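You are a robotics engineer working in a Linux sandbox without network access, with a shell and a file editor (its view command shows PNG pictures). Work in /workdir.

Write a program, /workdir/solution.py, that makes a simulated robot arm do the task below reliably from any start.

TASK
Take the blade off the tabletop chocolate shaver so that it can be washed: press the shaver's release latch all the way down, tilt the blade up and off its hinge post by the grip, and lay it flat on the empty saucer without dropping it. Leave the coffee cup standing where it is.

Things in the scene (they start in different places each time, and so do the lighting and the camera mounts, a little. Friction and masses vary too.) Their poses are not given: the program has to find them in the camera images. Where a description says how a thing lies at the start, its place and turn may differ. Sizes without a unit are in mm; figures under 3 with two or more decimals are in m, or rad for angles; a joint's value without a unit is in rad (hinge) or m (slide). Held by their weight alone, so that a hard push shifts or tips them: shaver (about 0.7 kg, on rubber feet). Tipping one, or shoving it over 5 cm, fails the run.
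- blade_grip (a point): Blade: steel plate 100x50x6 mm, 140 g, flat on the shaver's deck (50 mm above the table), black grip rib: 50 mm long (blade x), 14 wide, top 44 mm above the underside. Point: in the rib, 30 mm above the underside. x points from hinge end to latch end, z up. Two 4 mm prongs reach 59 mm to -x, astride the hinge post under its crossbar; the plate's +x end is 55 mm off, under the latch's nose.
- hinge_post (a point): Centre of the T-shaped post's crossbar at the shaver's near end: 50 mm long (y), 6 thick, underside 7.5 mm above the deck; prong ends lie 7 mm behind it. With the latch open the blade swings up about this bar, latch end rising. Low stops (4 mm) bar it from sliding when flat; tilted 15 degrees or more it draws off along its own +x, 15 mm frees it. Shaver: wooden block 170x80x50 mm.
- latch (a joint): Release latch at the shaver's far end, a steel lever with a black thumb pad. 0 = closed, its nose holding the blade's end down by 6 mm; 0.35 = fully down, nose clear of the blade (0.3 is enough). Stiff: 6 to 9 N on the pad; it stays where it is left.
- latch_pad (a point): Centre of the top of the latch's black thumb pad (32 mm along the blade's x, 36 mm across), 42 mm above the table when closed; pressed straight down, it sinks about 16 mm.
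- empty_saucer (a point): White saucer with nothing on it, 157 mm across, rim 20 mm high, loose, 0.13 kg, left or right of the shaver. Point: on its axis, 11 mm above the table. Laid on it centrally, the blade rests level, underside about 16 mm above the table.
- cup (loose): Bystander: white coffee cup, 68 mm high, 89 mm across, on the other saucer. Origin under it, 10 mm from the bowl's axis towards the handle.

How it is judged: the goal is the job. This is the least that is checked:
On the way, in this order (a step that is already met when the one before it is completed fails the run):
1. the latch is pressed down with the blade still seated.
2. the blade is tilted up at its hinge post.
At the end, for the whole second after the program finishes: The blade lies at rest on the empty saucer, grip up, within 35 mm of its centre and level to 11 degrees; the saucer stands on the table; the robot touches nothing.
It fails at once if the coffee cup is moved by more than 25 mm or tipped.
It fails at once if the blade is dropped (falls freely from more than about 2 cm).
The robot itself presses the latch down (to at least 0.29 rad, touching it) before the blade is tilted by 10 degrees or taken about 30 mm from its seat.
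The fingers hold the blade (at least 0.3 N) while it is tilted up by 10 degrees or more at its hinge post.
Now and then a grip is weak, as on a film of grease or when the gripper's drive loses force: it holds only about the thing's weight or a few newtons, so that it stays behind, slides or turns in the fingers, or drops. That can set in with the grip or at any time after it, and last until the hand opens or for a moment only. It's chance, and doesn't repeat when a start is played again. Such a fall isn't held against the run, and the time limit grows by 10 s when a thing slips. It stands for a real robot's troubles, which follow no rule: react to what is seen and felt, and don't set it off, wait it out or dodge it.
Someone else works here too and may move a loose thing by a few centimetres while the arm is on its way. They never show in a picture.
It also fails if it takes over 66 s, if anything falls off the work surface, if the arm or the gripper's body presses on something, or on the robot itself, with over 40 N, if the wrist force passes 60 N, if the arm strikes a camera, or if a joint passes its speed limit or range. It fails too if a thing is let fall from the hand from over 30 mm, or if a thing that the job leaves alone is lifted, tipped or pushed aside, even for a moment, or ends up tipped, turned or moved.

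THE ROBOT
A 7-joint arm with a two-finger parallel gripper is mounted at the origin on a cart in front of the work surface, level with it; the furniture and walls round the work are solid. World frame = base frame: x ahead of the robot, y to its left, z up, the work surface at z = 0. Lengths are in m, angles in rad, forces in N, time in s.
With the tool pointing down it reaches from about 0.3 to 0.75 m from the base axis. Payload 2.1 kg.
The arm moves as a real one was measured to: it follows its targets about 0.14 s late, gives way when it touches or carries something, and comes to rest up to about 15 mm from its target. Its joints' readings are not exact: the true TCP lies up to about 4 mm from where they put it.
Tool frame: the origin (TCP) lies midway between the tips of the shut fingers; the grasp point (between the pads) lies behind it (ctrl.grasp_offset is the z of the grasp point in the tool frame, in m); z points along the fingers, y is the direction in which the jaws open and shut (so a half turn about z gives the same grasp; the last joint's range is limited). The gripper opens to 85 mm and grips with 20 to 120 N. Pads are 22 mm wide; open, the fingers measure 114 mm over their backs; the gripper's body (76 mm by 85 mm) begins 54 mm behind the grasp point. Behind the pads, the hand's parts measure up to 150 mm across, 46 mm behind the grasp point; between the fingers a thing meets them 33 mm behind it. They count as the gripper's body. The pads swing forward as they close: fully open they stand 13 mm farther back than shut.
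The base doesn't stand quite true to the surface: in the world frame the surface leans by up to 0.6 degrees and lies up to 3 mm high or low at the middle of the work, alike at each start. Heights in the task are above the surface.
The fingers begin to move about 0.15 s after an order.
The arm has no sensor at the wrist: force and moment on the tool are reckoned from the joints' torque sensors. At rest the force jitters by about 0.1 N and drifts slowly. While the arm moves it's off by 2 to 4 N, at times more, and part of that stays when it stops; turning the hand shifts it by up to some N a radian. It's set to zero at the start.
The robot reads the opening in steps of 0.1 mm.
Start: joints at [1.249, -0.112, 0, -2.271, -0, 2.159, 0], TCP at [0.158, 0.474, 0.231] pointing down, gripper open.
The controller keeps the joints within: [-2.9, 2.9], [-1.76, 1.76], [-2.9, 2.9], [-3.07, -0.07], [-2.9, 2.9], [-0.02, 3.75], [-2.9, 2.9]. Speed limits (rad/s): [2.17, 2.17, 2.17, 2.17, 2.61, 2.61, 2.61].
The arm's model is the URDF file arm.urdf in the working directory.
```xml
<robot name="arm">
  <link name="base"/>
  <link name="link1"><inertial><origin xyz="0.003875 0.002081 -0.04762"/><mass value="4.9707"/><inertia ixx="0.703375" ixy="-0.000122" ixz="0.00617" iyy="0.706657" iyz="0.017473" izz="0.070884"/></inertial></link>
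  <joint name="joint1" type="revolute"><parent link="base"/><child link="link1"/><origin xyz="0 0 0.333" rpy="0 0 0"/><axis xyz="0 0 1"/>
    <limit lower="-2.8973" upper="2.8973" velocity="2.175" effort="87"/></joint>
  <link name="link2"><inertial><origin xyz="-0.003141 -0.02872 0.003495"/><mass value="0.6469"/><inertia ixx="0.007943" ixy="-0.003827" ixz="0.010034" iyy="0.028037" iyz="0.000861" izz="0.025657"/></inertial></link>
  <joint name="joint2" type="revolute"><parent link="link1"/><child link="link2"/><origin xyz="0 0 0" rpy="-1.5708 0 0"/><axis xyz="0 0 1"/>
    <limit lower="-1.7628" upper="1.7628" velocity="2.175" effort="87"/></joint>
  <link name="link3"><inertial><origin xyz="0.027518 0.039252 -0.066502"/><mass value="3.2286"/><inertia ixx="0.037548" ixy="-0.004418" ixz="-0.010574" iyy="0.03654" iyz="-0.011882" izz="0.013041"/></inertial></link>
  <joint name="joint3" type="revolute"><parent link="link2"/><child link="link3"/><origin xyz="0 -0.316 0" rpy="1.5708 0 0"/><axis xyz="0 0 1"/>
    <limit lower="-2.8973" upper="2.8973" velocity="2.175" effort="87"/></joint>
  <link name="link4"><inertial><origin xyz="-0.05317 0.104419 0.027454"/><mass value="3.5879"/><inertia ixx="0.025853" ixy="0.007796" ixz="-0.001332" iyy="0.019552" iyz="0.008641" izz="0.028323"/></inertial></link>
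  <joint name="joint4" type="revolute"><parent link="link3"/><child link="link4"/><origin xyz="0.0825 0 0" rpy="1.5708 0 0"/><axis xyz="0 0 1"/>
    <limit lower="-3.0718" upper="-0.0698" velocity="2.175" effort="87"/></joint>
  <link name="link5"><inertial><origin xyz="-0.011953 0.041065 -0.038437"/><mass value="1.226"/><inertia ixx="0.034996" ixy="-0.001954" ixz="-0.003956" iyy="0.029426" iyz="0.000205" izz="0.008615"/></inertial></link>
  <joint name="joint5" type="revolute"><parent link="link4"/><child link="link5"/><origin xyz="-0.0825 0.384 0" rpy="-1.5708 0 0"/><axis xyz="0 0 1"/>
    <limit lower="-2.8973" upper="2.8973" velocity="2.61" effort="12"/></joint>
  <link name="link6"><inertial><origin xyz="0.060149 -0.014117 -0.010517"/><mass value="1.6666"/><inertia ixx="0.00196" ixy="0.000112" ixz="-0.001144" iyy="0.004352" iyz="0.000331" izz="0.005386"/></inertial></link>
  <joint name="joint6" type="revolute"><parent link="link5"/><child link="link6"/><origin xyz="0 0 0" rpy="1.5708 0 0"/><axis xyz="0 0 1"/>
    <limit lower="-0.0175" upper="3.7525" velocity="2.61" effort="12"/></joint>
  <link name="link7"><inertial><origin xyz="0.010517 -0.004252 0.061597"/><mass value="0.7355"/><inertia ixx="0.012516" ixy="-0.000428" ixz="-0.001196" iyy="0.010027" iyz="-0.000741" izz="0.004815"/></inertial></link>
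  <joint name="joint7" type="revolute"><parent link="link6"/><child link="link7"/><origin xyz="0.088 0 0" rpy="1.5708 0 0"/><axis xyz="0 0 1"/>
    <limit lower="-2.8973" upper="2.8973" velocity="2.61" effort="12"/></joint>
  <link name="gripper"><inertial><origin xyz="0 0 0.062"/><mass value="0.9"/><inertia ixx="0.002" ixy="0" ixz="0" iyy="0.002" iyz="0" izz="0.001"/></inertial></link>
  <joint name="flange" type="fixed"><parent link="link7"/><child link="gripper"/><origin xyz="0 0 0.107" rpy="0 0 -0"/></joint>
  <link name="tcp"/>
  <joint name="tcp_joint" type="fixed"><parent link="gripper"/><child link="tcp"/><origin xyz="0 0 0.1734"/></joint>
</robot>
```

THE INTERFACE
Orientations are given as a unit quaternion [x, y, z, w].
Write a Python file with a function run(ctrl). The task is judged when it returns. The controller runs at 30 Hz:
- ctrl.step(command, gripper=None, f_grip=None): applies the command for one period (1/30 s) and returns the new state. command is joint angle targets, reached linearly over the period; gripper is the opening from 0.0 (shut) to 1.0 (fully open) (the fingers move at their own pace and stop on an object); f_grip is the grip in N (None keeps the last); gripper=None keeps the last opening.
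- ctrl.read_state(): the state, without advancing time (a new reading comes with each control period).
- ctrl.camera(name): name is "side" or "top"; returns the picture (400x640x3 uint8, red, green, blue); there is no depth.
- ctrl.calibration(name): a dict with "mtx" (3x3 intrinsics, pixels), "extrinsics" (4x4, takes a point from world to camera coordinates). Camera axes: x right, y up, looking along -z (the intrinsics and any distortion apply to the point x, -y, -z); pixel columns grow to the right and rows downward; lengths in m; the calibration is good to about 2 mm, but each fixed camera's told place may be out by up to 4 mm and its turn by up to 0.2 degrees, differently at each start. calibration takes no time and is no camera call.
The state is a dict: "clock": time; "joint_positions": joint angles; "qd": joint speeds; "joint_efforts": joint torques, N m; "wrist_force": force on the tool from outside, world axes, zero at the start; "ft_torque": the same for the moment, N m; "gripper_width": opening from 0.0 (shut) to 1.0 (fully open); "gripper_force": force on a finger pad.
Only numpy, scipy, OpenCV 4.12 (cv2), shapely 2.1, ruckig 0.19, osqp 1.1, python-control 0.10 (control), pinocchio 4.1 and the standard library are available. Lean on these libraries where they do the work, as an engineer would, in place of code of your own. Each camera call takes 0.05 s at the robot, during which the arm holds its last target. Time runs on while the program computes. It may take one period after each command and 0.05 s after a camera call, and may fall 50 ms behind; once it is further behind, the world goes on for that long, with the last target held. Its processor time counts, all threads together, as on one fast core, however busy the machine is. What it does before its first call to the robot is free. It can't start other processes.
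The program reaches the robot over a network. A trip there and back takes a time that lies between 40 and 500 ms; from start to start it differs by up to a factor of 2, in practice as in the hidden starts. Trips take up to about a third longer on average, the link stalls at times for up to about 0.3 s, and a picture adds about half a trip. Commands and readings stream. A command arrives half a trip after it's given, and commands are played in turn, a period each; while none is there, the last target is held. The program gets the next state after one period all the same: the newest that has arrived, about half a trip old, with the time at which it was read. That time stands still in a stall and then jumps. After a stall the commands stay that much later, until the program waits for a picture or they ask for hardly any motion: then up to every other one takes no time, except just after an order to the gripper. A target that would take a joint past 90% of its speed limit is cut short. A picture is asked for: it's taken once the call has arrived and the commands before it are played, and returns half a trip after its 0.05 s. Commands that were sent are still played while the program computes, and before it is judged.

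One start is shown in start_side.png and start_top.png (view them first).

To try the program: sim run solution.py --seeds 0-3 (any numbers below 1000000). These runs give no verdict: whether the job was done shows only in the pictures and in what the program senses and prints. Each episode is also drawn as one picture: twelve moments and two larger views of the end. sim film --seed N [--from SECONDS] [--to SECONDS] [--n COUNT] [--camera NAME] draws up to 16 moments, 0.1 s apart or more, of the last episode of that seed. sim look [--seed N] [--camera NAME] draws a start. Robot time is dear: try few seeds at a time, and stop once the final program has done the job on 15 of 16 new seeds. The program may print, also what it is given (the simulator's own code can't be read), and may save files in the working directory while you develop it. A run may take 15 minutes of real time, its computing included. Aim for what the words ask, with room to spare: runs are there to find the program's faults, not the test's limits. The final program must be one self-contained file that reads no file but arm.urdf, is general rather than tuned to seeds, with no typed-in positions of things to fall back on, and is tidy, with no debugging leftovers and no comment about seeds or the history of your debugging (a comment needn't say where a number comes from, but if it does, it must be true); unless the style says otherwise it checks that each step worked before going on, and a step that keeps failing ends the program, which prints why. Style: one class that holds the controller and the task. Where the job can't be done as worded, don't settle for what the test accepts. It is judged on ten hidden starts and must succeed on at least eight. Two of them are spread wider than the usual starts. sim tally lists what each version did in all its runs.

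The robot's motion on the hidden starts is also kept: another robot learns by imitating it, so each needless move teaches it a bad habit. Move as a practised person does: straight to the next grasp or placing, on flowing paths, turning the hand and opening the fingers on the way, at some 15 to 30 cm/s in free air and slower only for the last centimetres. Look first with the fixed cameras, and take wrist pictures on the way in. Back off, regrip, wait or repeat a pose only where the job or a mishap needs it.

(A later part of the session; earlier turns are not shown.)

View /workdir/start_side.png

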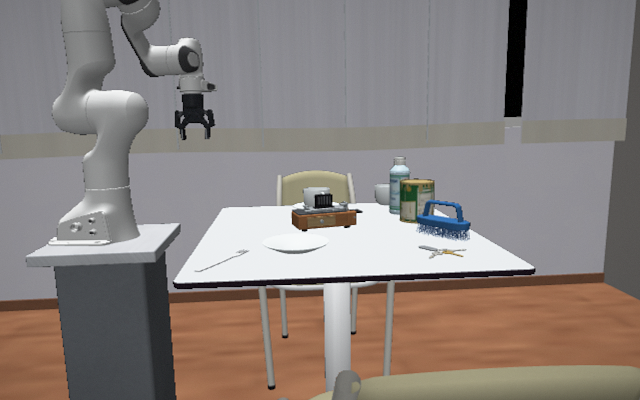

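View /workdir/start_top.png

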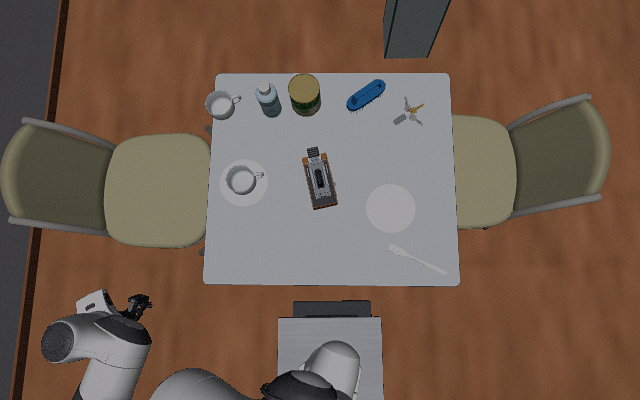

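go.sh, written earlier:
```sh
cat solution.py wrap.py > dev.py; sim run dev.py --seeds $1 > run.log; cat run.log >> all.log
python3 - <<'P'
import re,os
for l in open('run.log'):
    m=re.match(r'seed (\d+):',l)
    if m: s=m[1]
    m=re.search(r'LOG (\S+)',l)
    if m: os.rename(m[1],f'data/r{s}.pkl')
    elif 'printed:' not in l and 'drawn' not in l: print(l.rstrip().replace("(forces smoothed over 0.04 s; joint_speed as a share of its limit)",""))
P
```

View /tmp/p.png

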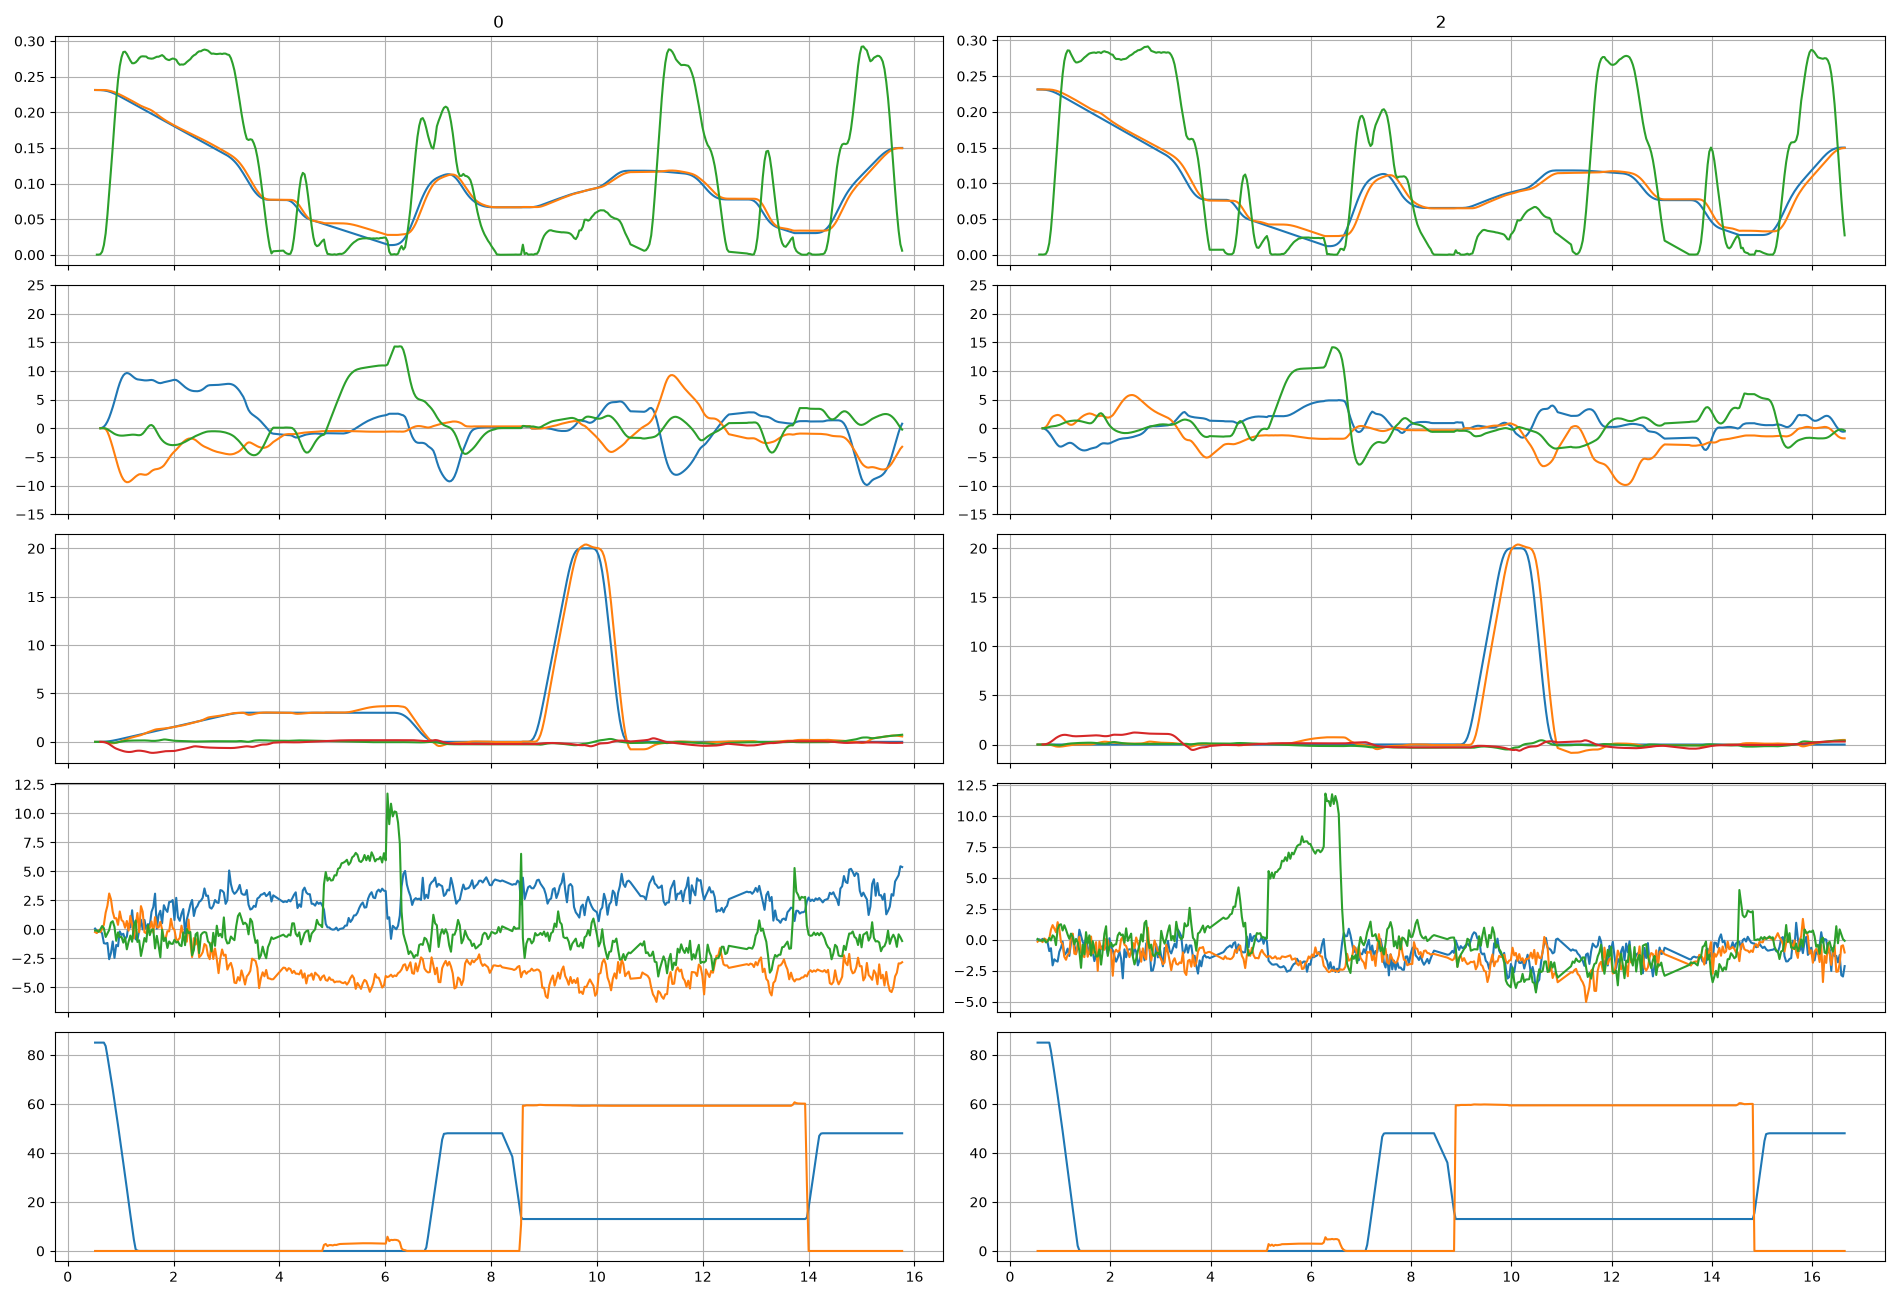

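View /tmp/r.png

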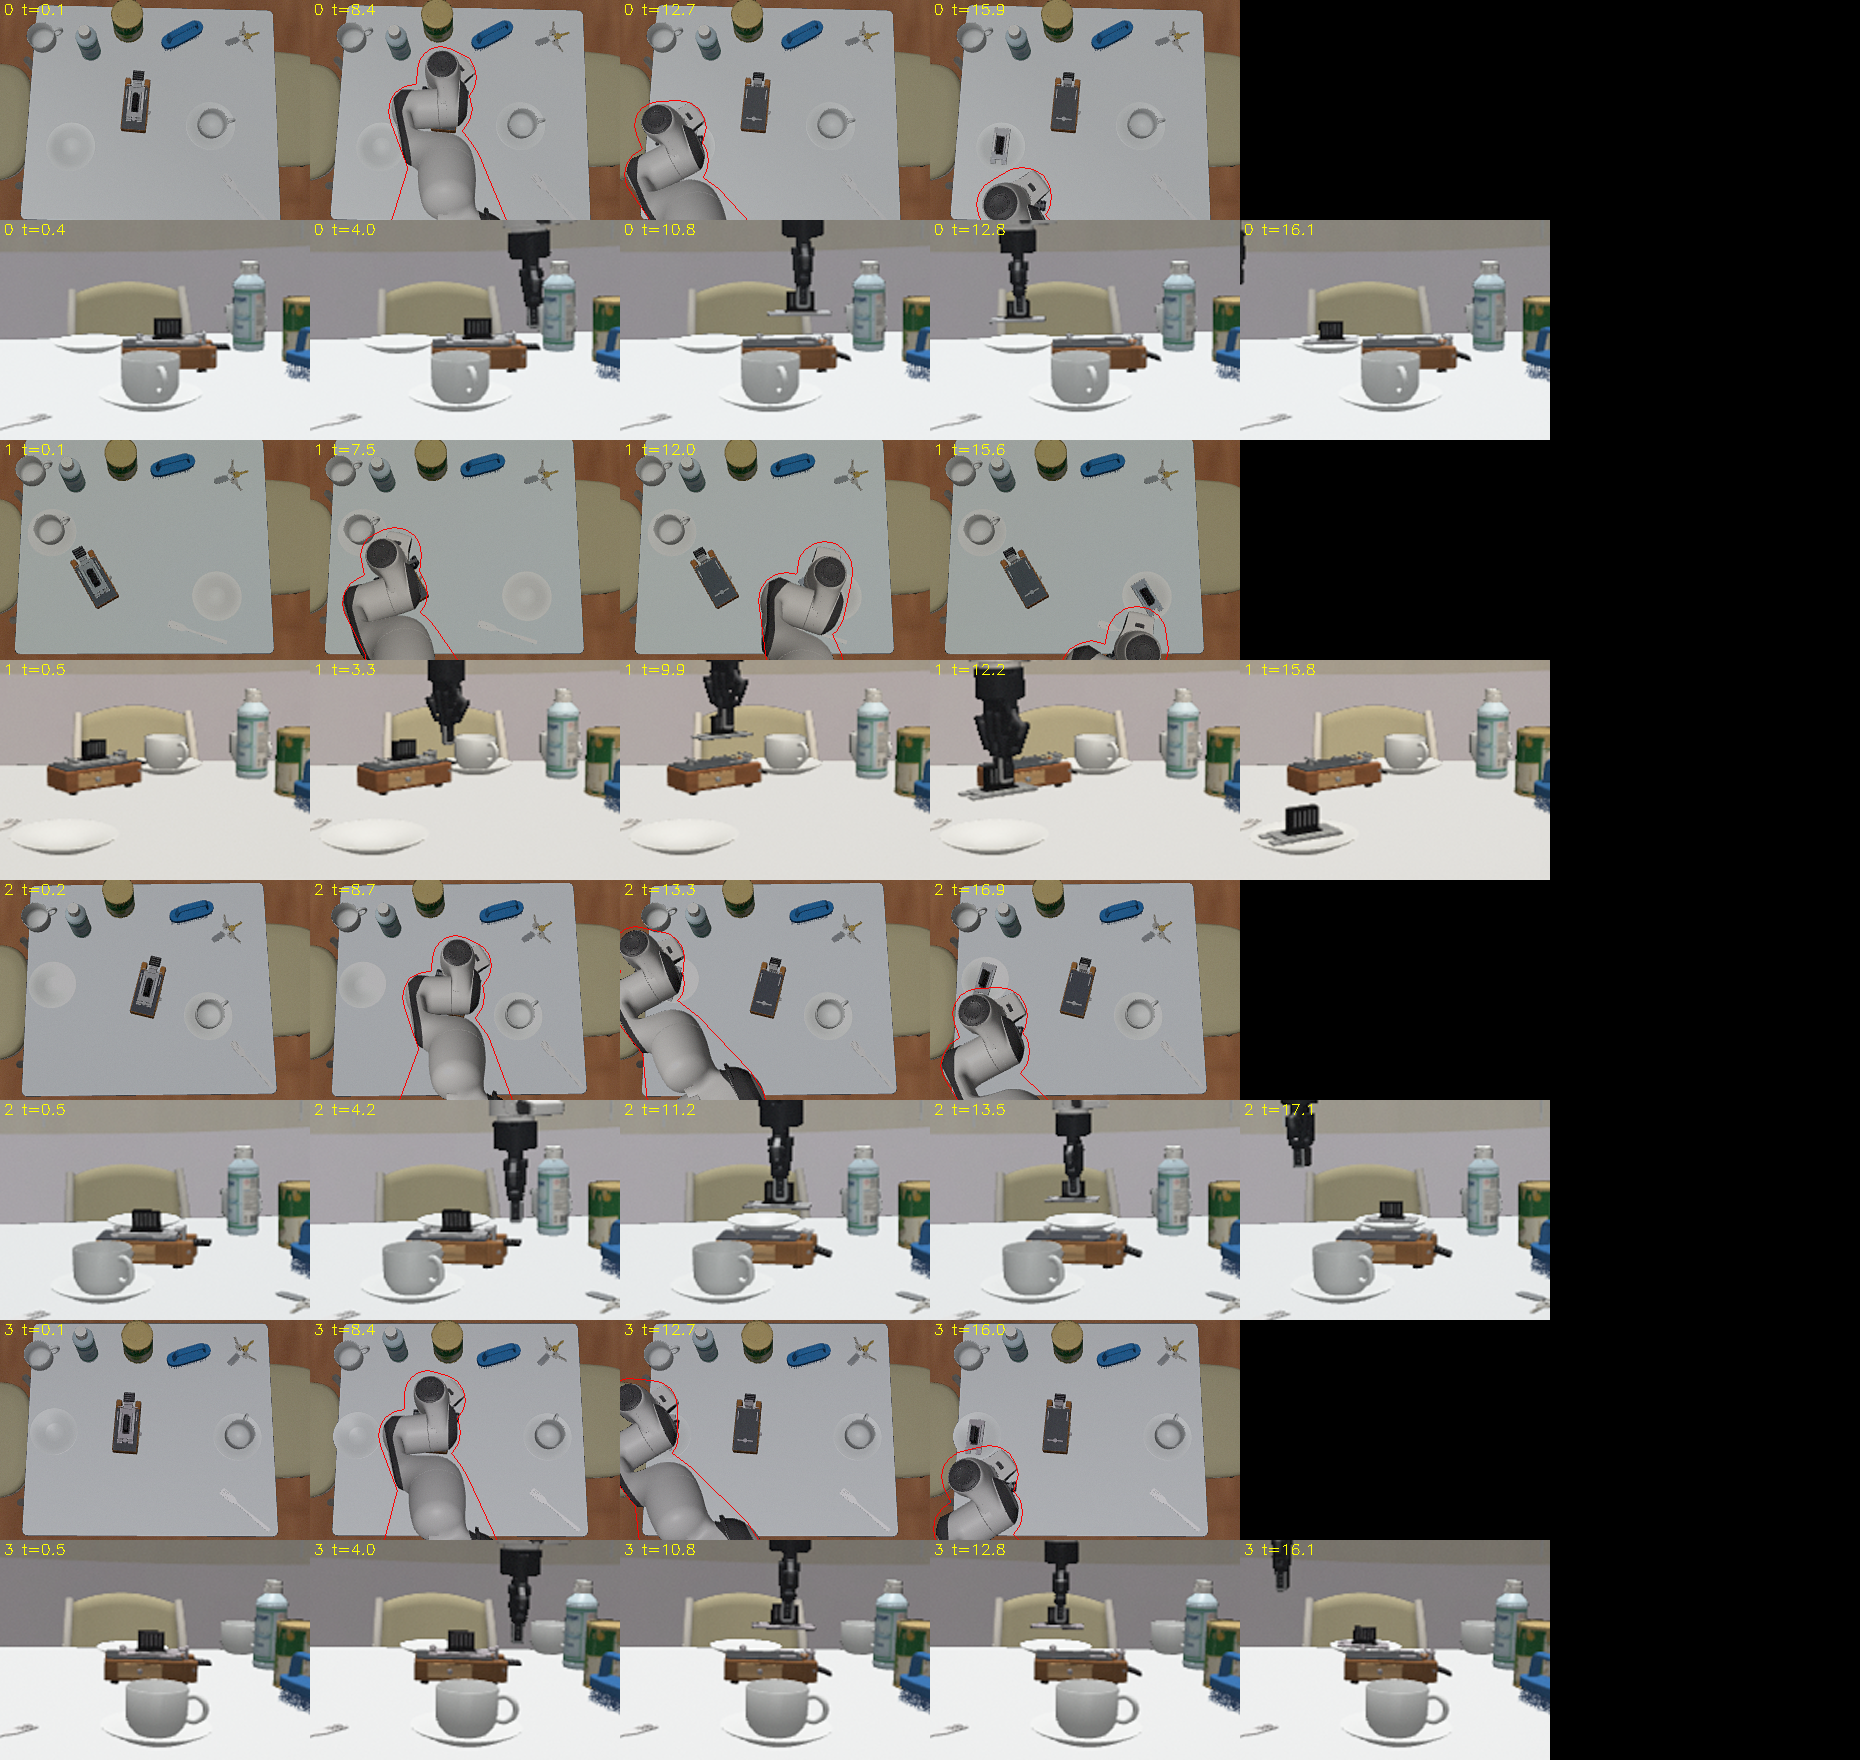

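```bash
cd /workdir; bash go.sh 4-15
```

```text
seed 4: ran (18.22 s, 0.42 s of it while the program computed)
  peaks : {'wrist_N': 11.96, 'joint_speed': 0.63}
    shaver [ 0.5496 -0.0431  0.05   -0.3508  0.    ] saucer [ 0.5736 -0.2291]
    rib [0. 0.]
    press [ 0.0416  0.0138 -0.1847  6.293   9.3727  1.    ]
    track 8.8 0.97 [0.003 0.   ]
    grasp 0.01303665105386417 59.08504843711853 [ 0.0014 -0.0005 -0.0001 -0.0049 -0.0002]
    track 12.6 0.97 [0. 0.]
    lay [ 0.0017 -0.0011 -0.0022  0.0012  0.0016] -0.005077320512827541
    track 16.8 0.97 [0. 0.]
    blade [ 0.57535589 -0.22967248  0.016      -0.34547663  0.        ] 0.9778063
    done: the blade lies 1 mm from the saucer's centre
seed 5: ran (25.52 s, 0.43 s of it while the program computed)
  peaks : {'wrist_N': 12.05, 'joint_speed': 0.61}
    shaver [ 0.5621 -0.0355  0.05   -0.391   0.    ] saucer [0.5831 0.2495]
    rib [0. 0.]
    press [ 0.0427  0.0151  0.9977  7.3693 10.5817  1.    ]
    track 8.4 0.97 [-0.003  0.   ]
    grasp 0.01303665105386417 59.76810693740845 [ 0.0005  0.      0.0005 -0.0048 -0.0004]
    the blade is caught
    track 13.5 0.97 [0. 0.]
    blade [ 0.56469034 -0.03830332  0.05       -0.38512409  0.        ] 0.9497694
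    the blade is not on the saucer's middle; taking it again
    track 16.0 0.97 [0. 0.]
    grasp 0.013154098360655736 59.59694266319275 [ 0.0014  0.0007 -0.0002 -0.0132 -0.001 ]
    track 20.5 0.94 [0.    0.003]
    lay [ 0.0006 -0.0001  0.0006 -0.0008  0.0007] -0.0035319457820857415
    track 24.0 0.97 [ 0.    -0.003]
    blade [ 0.58220365  0.25065513  0.016      -0.387129    0.        ] 0.97773284
    done: the blade lies 2 mm from the saucer's centre
seed 6: ran (17.85 s, 0.33 s of it while the program computed)
  peaks : {'wrist_N': 11.11, 'joint_speed': 0.63}
    shaver [ 0.5503  0.0352  0.05   -0.1772  0.    ] saucer [0.5713 0.2602]
    rib [0. 0.]
    press [ 0.0437  0.0166  0.4415  7.5653 11.1629  1.    ]
    track 8.5 0.96 [0.003 0.   ]
    grasp 0.01303665105386417 59.05084848403931 [ 0.0009  0.0001  0.0008 -0.0054  0.    ]
    track 12.7 0.97 [-0.003  0.   ]
    lay [ 0.0008 -0.      0.0025 -0.0059  0.0025] -0.002377891843116625
    track 16.4 0.97 [0.003 0.   ]
    blade [ 0.5722201   0.25955246  0.016      -0.19354761  0.        ] 0.97787493
    done: the blade lies 2 mm from the saucer's centre
seed 7: ran (18.36 s, 0.33 s of it while the program computed)
  peaks : {'wrist_N': 11.51, 'joint_speed': 0.64}
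    shaver [ 0.5973  0.0388  0.05   -0.1576  0.    ] saucer [ 0.5793 -0.3032]
    rib [0. 0.]
    press [ 0.0438  0.0163  0.5634  7.1053 10.3705  1.    ]
    track 8.4 0.97 [0. 0.]
    grasp 0.01303665105386417 59.38354253768921 [ 0.0006 -0.0002 -0.0005 -0.0053 -0.0004]
    track 12.8 0.96 [0. 0.]
    lay [ 0.0014 -0.001  -0.0034  0.0019  0.0017] -0.00587714394913489
    track 16.9 0.97 [-0.003  0.   ]
    blade [ 0.57983956 -0.30694256  0.016      -0.1689048   0.        ] 0.9771107
    done: the blade lies 5 mm from the saucer's centre
seed 8: ran (17.01 s, 0.43 s of it while the program computed)
  peaks : {'wrist_N': 11.45, 'joint_speed': 0.66}; upsets: ['saucer_empty was moved 16 mm at 2.0 s']
    shaver [0.5252 0.0647 0.05   0.1927 0.    ] saucer [0.4832 0.2867]
    rib [0. 0.]
    press [ 0.0446  0.0158 -0.7444  7.8521 11.0252  1.    ]
    track 7.9 0.97 [0.009 0.015]
    grasp 0.01303665105386417 59.27660822868347 [ 0.0014  0.0017  0.0008 -0.0063  0.0018]
    track 12.1 0.97 [0. 0.]
    lay [ 0.0005 -0.0004  0.0028 -0.005   0.0034] -0.0016099999999999934
    track 15.5 0.97 [0. 0.]
    blade [0.49306015 0.29883822 0.016      0.19208497 0.        ] 0.98199445
    done: the blade lies 3 mm from the saucer's centre
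seed 9: ran (17.57 s, 0.42 s of it while the program computed)
  peaks : {'wrist_N': 12.06, 'joint_speed': 0.65}; upsets: ['saucer_empty was moved 22 mm at 2.1 s']
    shaver [0.5966 0.1156 0.05   0.0038 0.    ] saucer [0.4136 0.2506]
    rib [0. 0.]
    press [0.0437 0.0141 0.11   6.1796 9.5858 1.    ]
    track 8.3 0.93 [-0.021 -0.009]
    grasp 0.01303665105386417 59.44615602493286 [ 0.0002  0.0002  0.0006 -0.006  -0.0004]
    track 12.7 0.93 [-0.003  0.   ]
    lay [ 0.0015 -0.0003  0.0017 -0.0013  0.002 ] -0.001096616789844282
    track 16.1 0.97 [0. 0.]
    blade [0.39254508 0.24290546 0.016      0.00442568 0.        ] 0.9761613
    done: the blade lies 3 mm from the saucer's centre
seed 10: ran (25.49 s, 0.51 s of it while the program computed)
  peaks : {'wrist_N': 11.7, 'joint_speed': 0.68}
    shaver [ 0.6125 -0.0313  0.05   -0.1308  0.    ] saucer [ 0.4115 -0.2413]
    rib [0. 0.]
    press [ 0.0424  0.0134 -0.1808  6.4269  9.5105  1.    ]
    track 8.7 0.93 [0. 0.]
    grasp 0.01303665105386417 59.82089638710022 [ 0.0004 -0.0001  0.0007 -0.0037  0.0004]
    the blade is caught
    track 13.4 0.94 [0. 0.]
    blade [ 0.6151173  -0.03433678  0.05       -0.1318423   0.        ] 0.9755082
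    the blade is not on the saucer's middle; taking it again
    track 16.0 0.93 [0. 0.]
    grasp 0.013154098360655736 59.83886539936066 [0.0006 0.0016 0.0005 0.0013 0.0005]
    track 20.2 0.91 [0. 0.]
    lay [-0.0016 -0.0015 -0.0005  0.0038  0.003 ] -0.0018763469174158595
    track 24.0 0.94 [0. 0.]
    blade [ 0.40964566 -0.24401654  0.016      -0.14734797  0.        ] 0.9801156
    done: the blade lies 3 mm from the saucer's centre
seed 11: ran (18.37 s, 0.41 s of it while the program computed)
  peaks : {'wrist_N': 12.41, 'joint_speed': 0.54}
    shaver [ 0.6077  0.1071  0.05   -0.4425  0.    ] saucer [ 0.5267 -0.2679]
    rib [0. 0.]
    press [ 0.0442  0.0149  1.1706  8.4338 11.8665  1.    ]
    track 8.4 0.79 [0.003 0.   ]
    grasp 0.012919203747072599 60.40204882621765 [ 0.0004  0.0007  0.0014 -0.0033  0.0002]
    track 13.0 0.9 [-0.003  0.   ]
    lay [ 0.0019 -0.0017 -0.002   0.003   0.0022] -0.004706404446438724
    track 16.9 0.79 [0.003 0.   ]
    blade [ 0.52557172 -0.27456679  0.016      -0.43854286  0.        ] 0.9818902
    done: the blade lies 8 mm from the saucer's centre
seed 12: ran (17.28 s, 0.32 s of it while the program computed)
  peaks : {'wrist_N': 12.1, 'joint_speed': 0.67}
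    shaver [0.4773 0.1073 0.05   0.0859 0.    ] saucer [ 0.6033 -0.2677]
    rib [0. 0.]
    press [ 0.0432  0.0136 -0.8093  7.1258 10.4361  1.    ]
    track 7.5 0.96 [ 0.    -0.003]
    grasp 0.01303665105386417 59.55072999000549 [ 0.0024  0.0001  0.001  -0.0063  0.0008]
    track 12.0 0.97 [-0.003  0.003]
    lay [ 0.0024 -0.0012 -0.0013  0.0029  0.001 ] -0.003203632637890315
    track 15.8 0.97 [0. 0.]
    blade [ 0.59779631 -0.27033913  0.016       0.08956943  0.        ] 0.9816981
    done: the blade lies 4 mm from the saucer's centre
seed 13: ran (18.67 s, 0.39 s of it while the program computed)
  peaks : {'wrist_N': 11.22, 'joint_speed': 0.66}; upsets: ['saucer_empty was moved 32 mm at 11.8 s']
    shaver [ 0.599   0.0878  0.05   -0.011   0.    ] saucer [ 0.56   -0.2992]
    rib [0. 0.]
    press [ 0.0432  0.0155 -0.1897  7.1941 10.7391  1.    ]
    track 8.4 0.97 [-0.003  0.   ]
    grasp 0.01303665105386417 59.54599857330322 [ 0.0007 -0.0002  0.0007 -0.0062 -0.0001]
    track 13.0 0.96 [-0.018 -0.024]
    lay [ 0.0012  0.0012 -0.0023  0.0027  0.0006] -0.005860610278474808
    track 17.2 0.96 [0. 0.]
    blade [ 0.53712625 -0.32379692  0.016      -0.01517801  0.        ] 0.98028976
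    done: the blade lies 2 mm from the saucer's centre
seed 14: ran (16.99 s, 0.28 s of it while the program computed)
  peaks : {'wrist_N': 11.3, 'joint_speed': 0.87}
    shaver [0.4676 0.1175 0.05   0.6389 0.    ] saucer [ 0.6236 -0.1465]
    rib [0. 0.]
    press [ 0.0462  0.0174 -1.5445  7.0854 10.5939  1.    ]
    track 7.5 0.78 [0. 0.]
    grasp 0.012919203747072599 59.11173462867737 [ 0.0013  0.0012  0.0007 -0.0047  0.0042]
    track 11.7 0.73 [0.009 0.006]
    lay [ 0.0021  0.0006 -0.0019  0.0017  0.002 ] -0.00487797486282554
    track 15.6 0.82 [-0.009 -0.006]
    blade [ 0.6302509  -0.1419986   0.016       0.61570801  0.        ] 0.9869577
    done: the blade lies 8 mm from the saucer's centre
seed 15: ran (18.05 s, 0.39 s of it while the program computed)
  peaks : {'wrist_N': 11.5, 'joint_speed': 0.67}
    shaver [ 0.5946 -0.0277  0.05   -0.1315  0.    ] saucer [ 0.4566 -0.2197]
    rib [0. 0.]
    press [ 0.0419  0.0141  1.8187  8.3539 12.1615  1.    ]
    track 8.7 0.97 [0. 0.]
    grasp 0.01303665105386417 59.51513350009918 [ 0.0007 -0.0001  0.0008 -0.005   0.0005]
    track 12.7 0.97 [0. 0.]
    lay [ 0.0004  0.0001 -0.0005  0.0035  0.0031] -0.0016246709548123003
    track 16.5 0.97 [0. 0.]
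    blade [ 0.45612892 -0.22135707  0.016      -0.14638871  0.        ] 0.9617483
    done: the blade lies 2 mm from the saucer's centre
12 run
```

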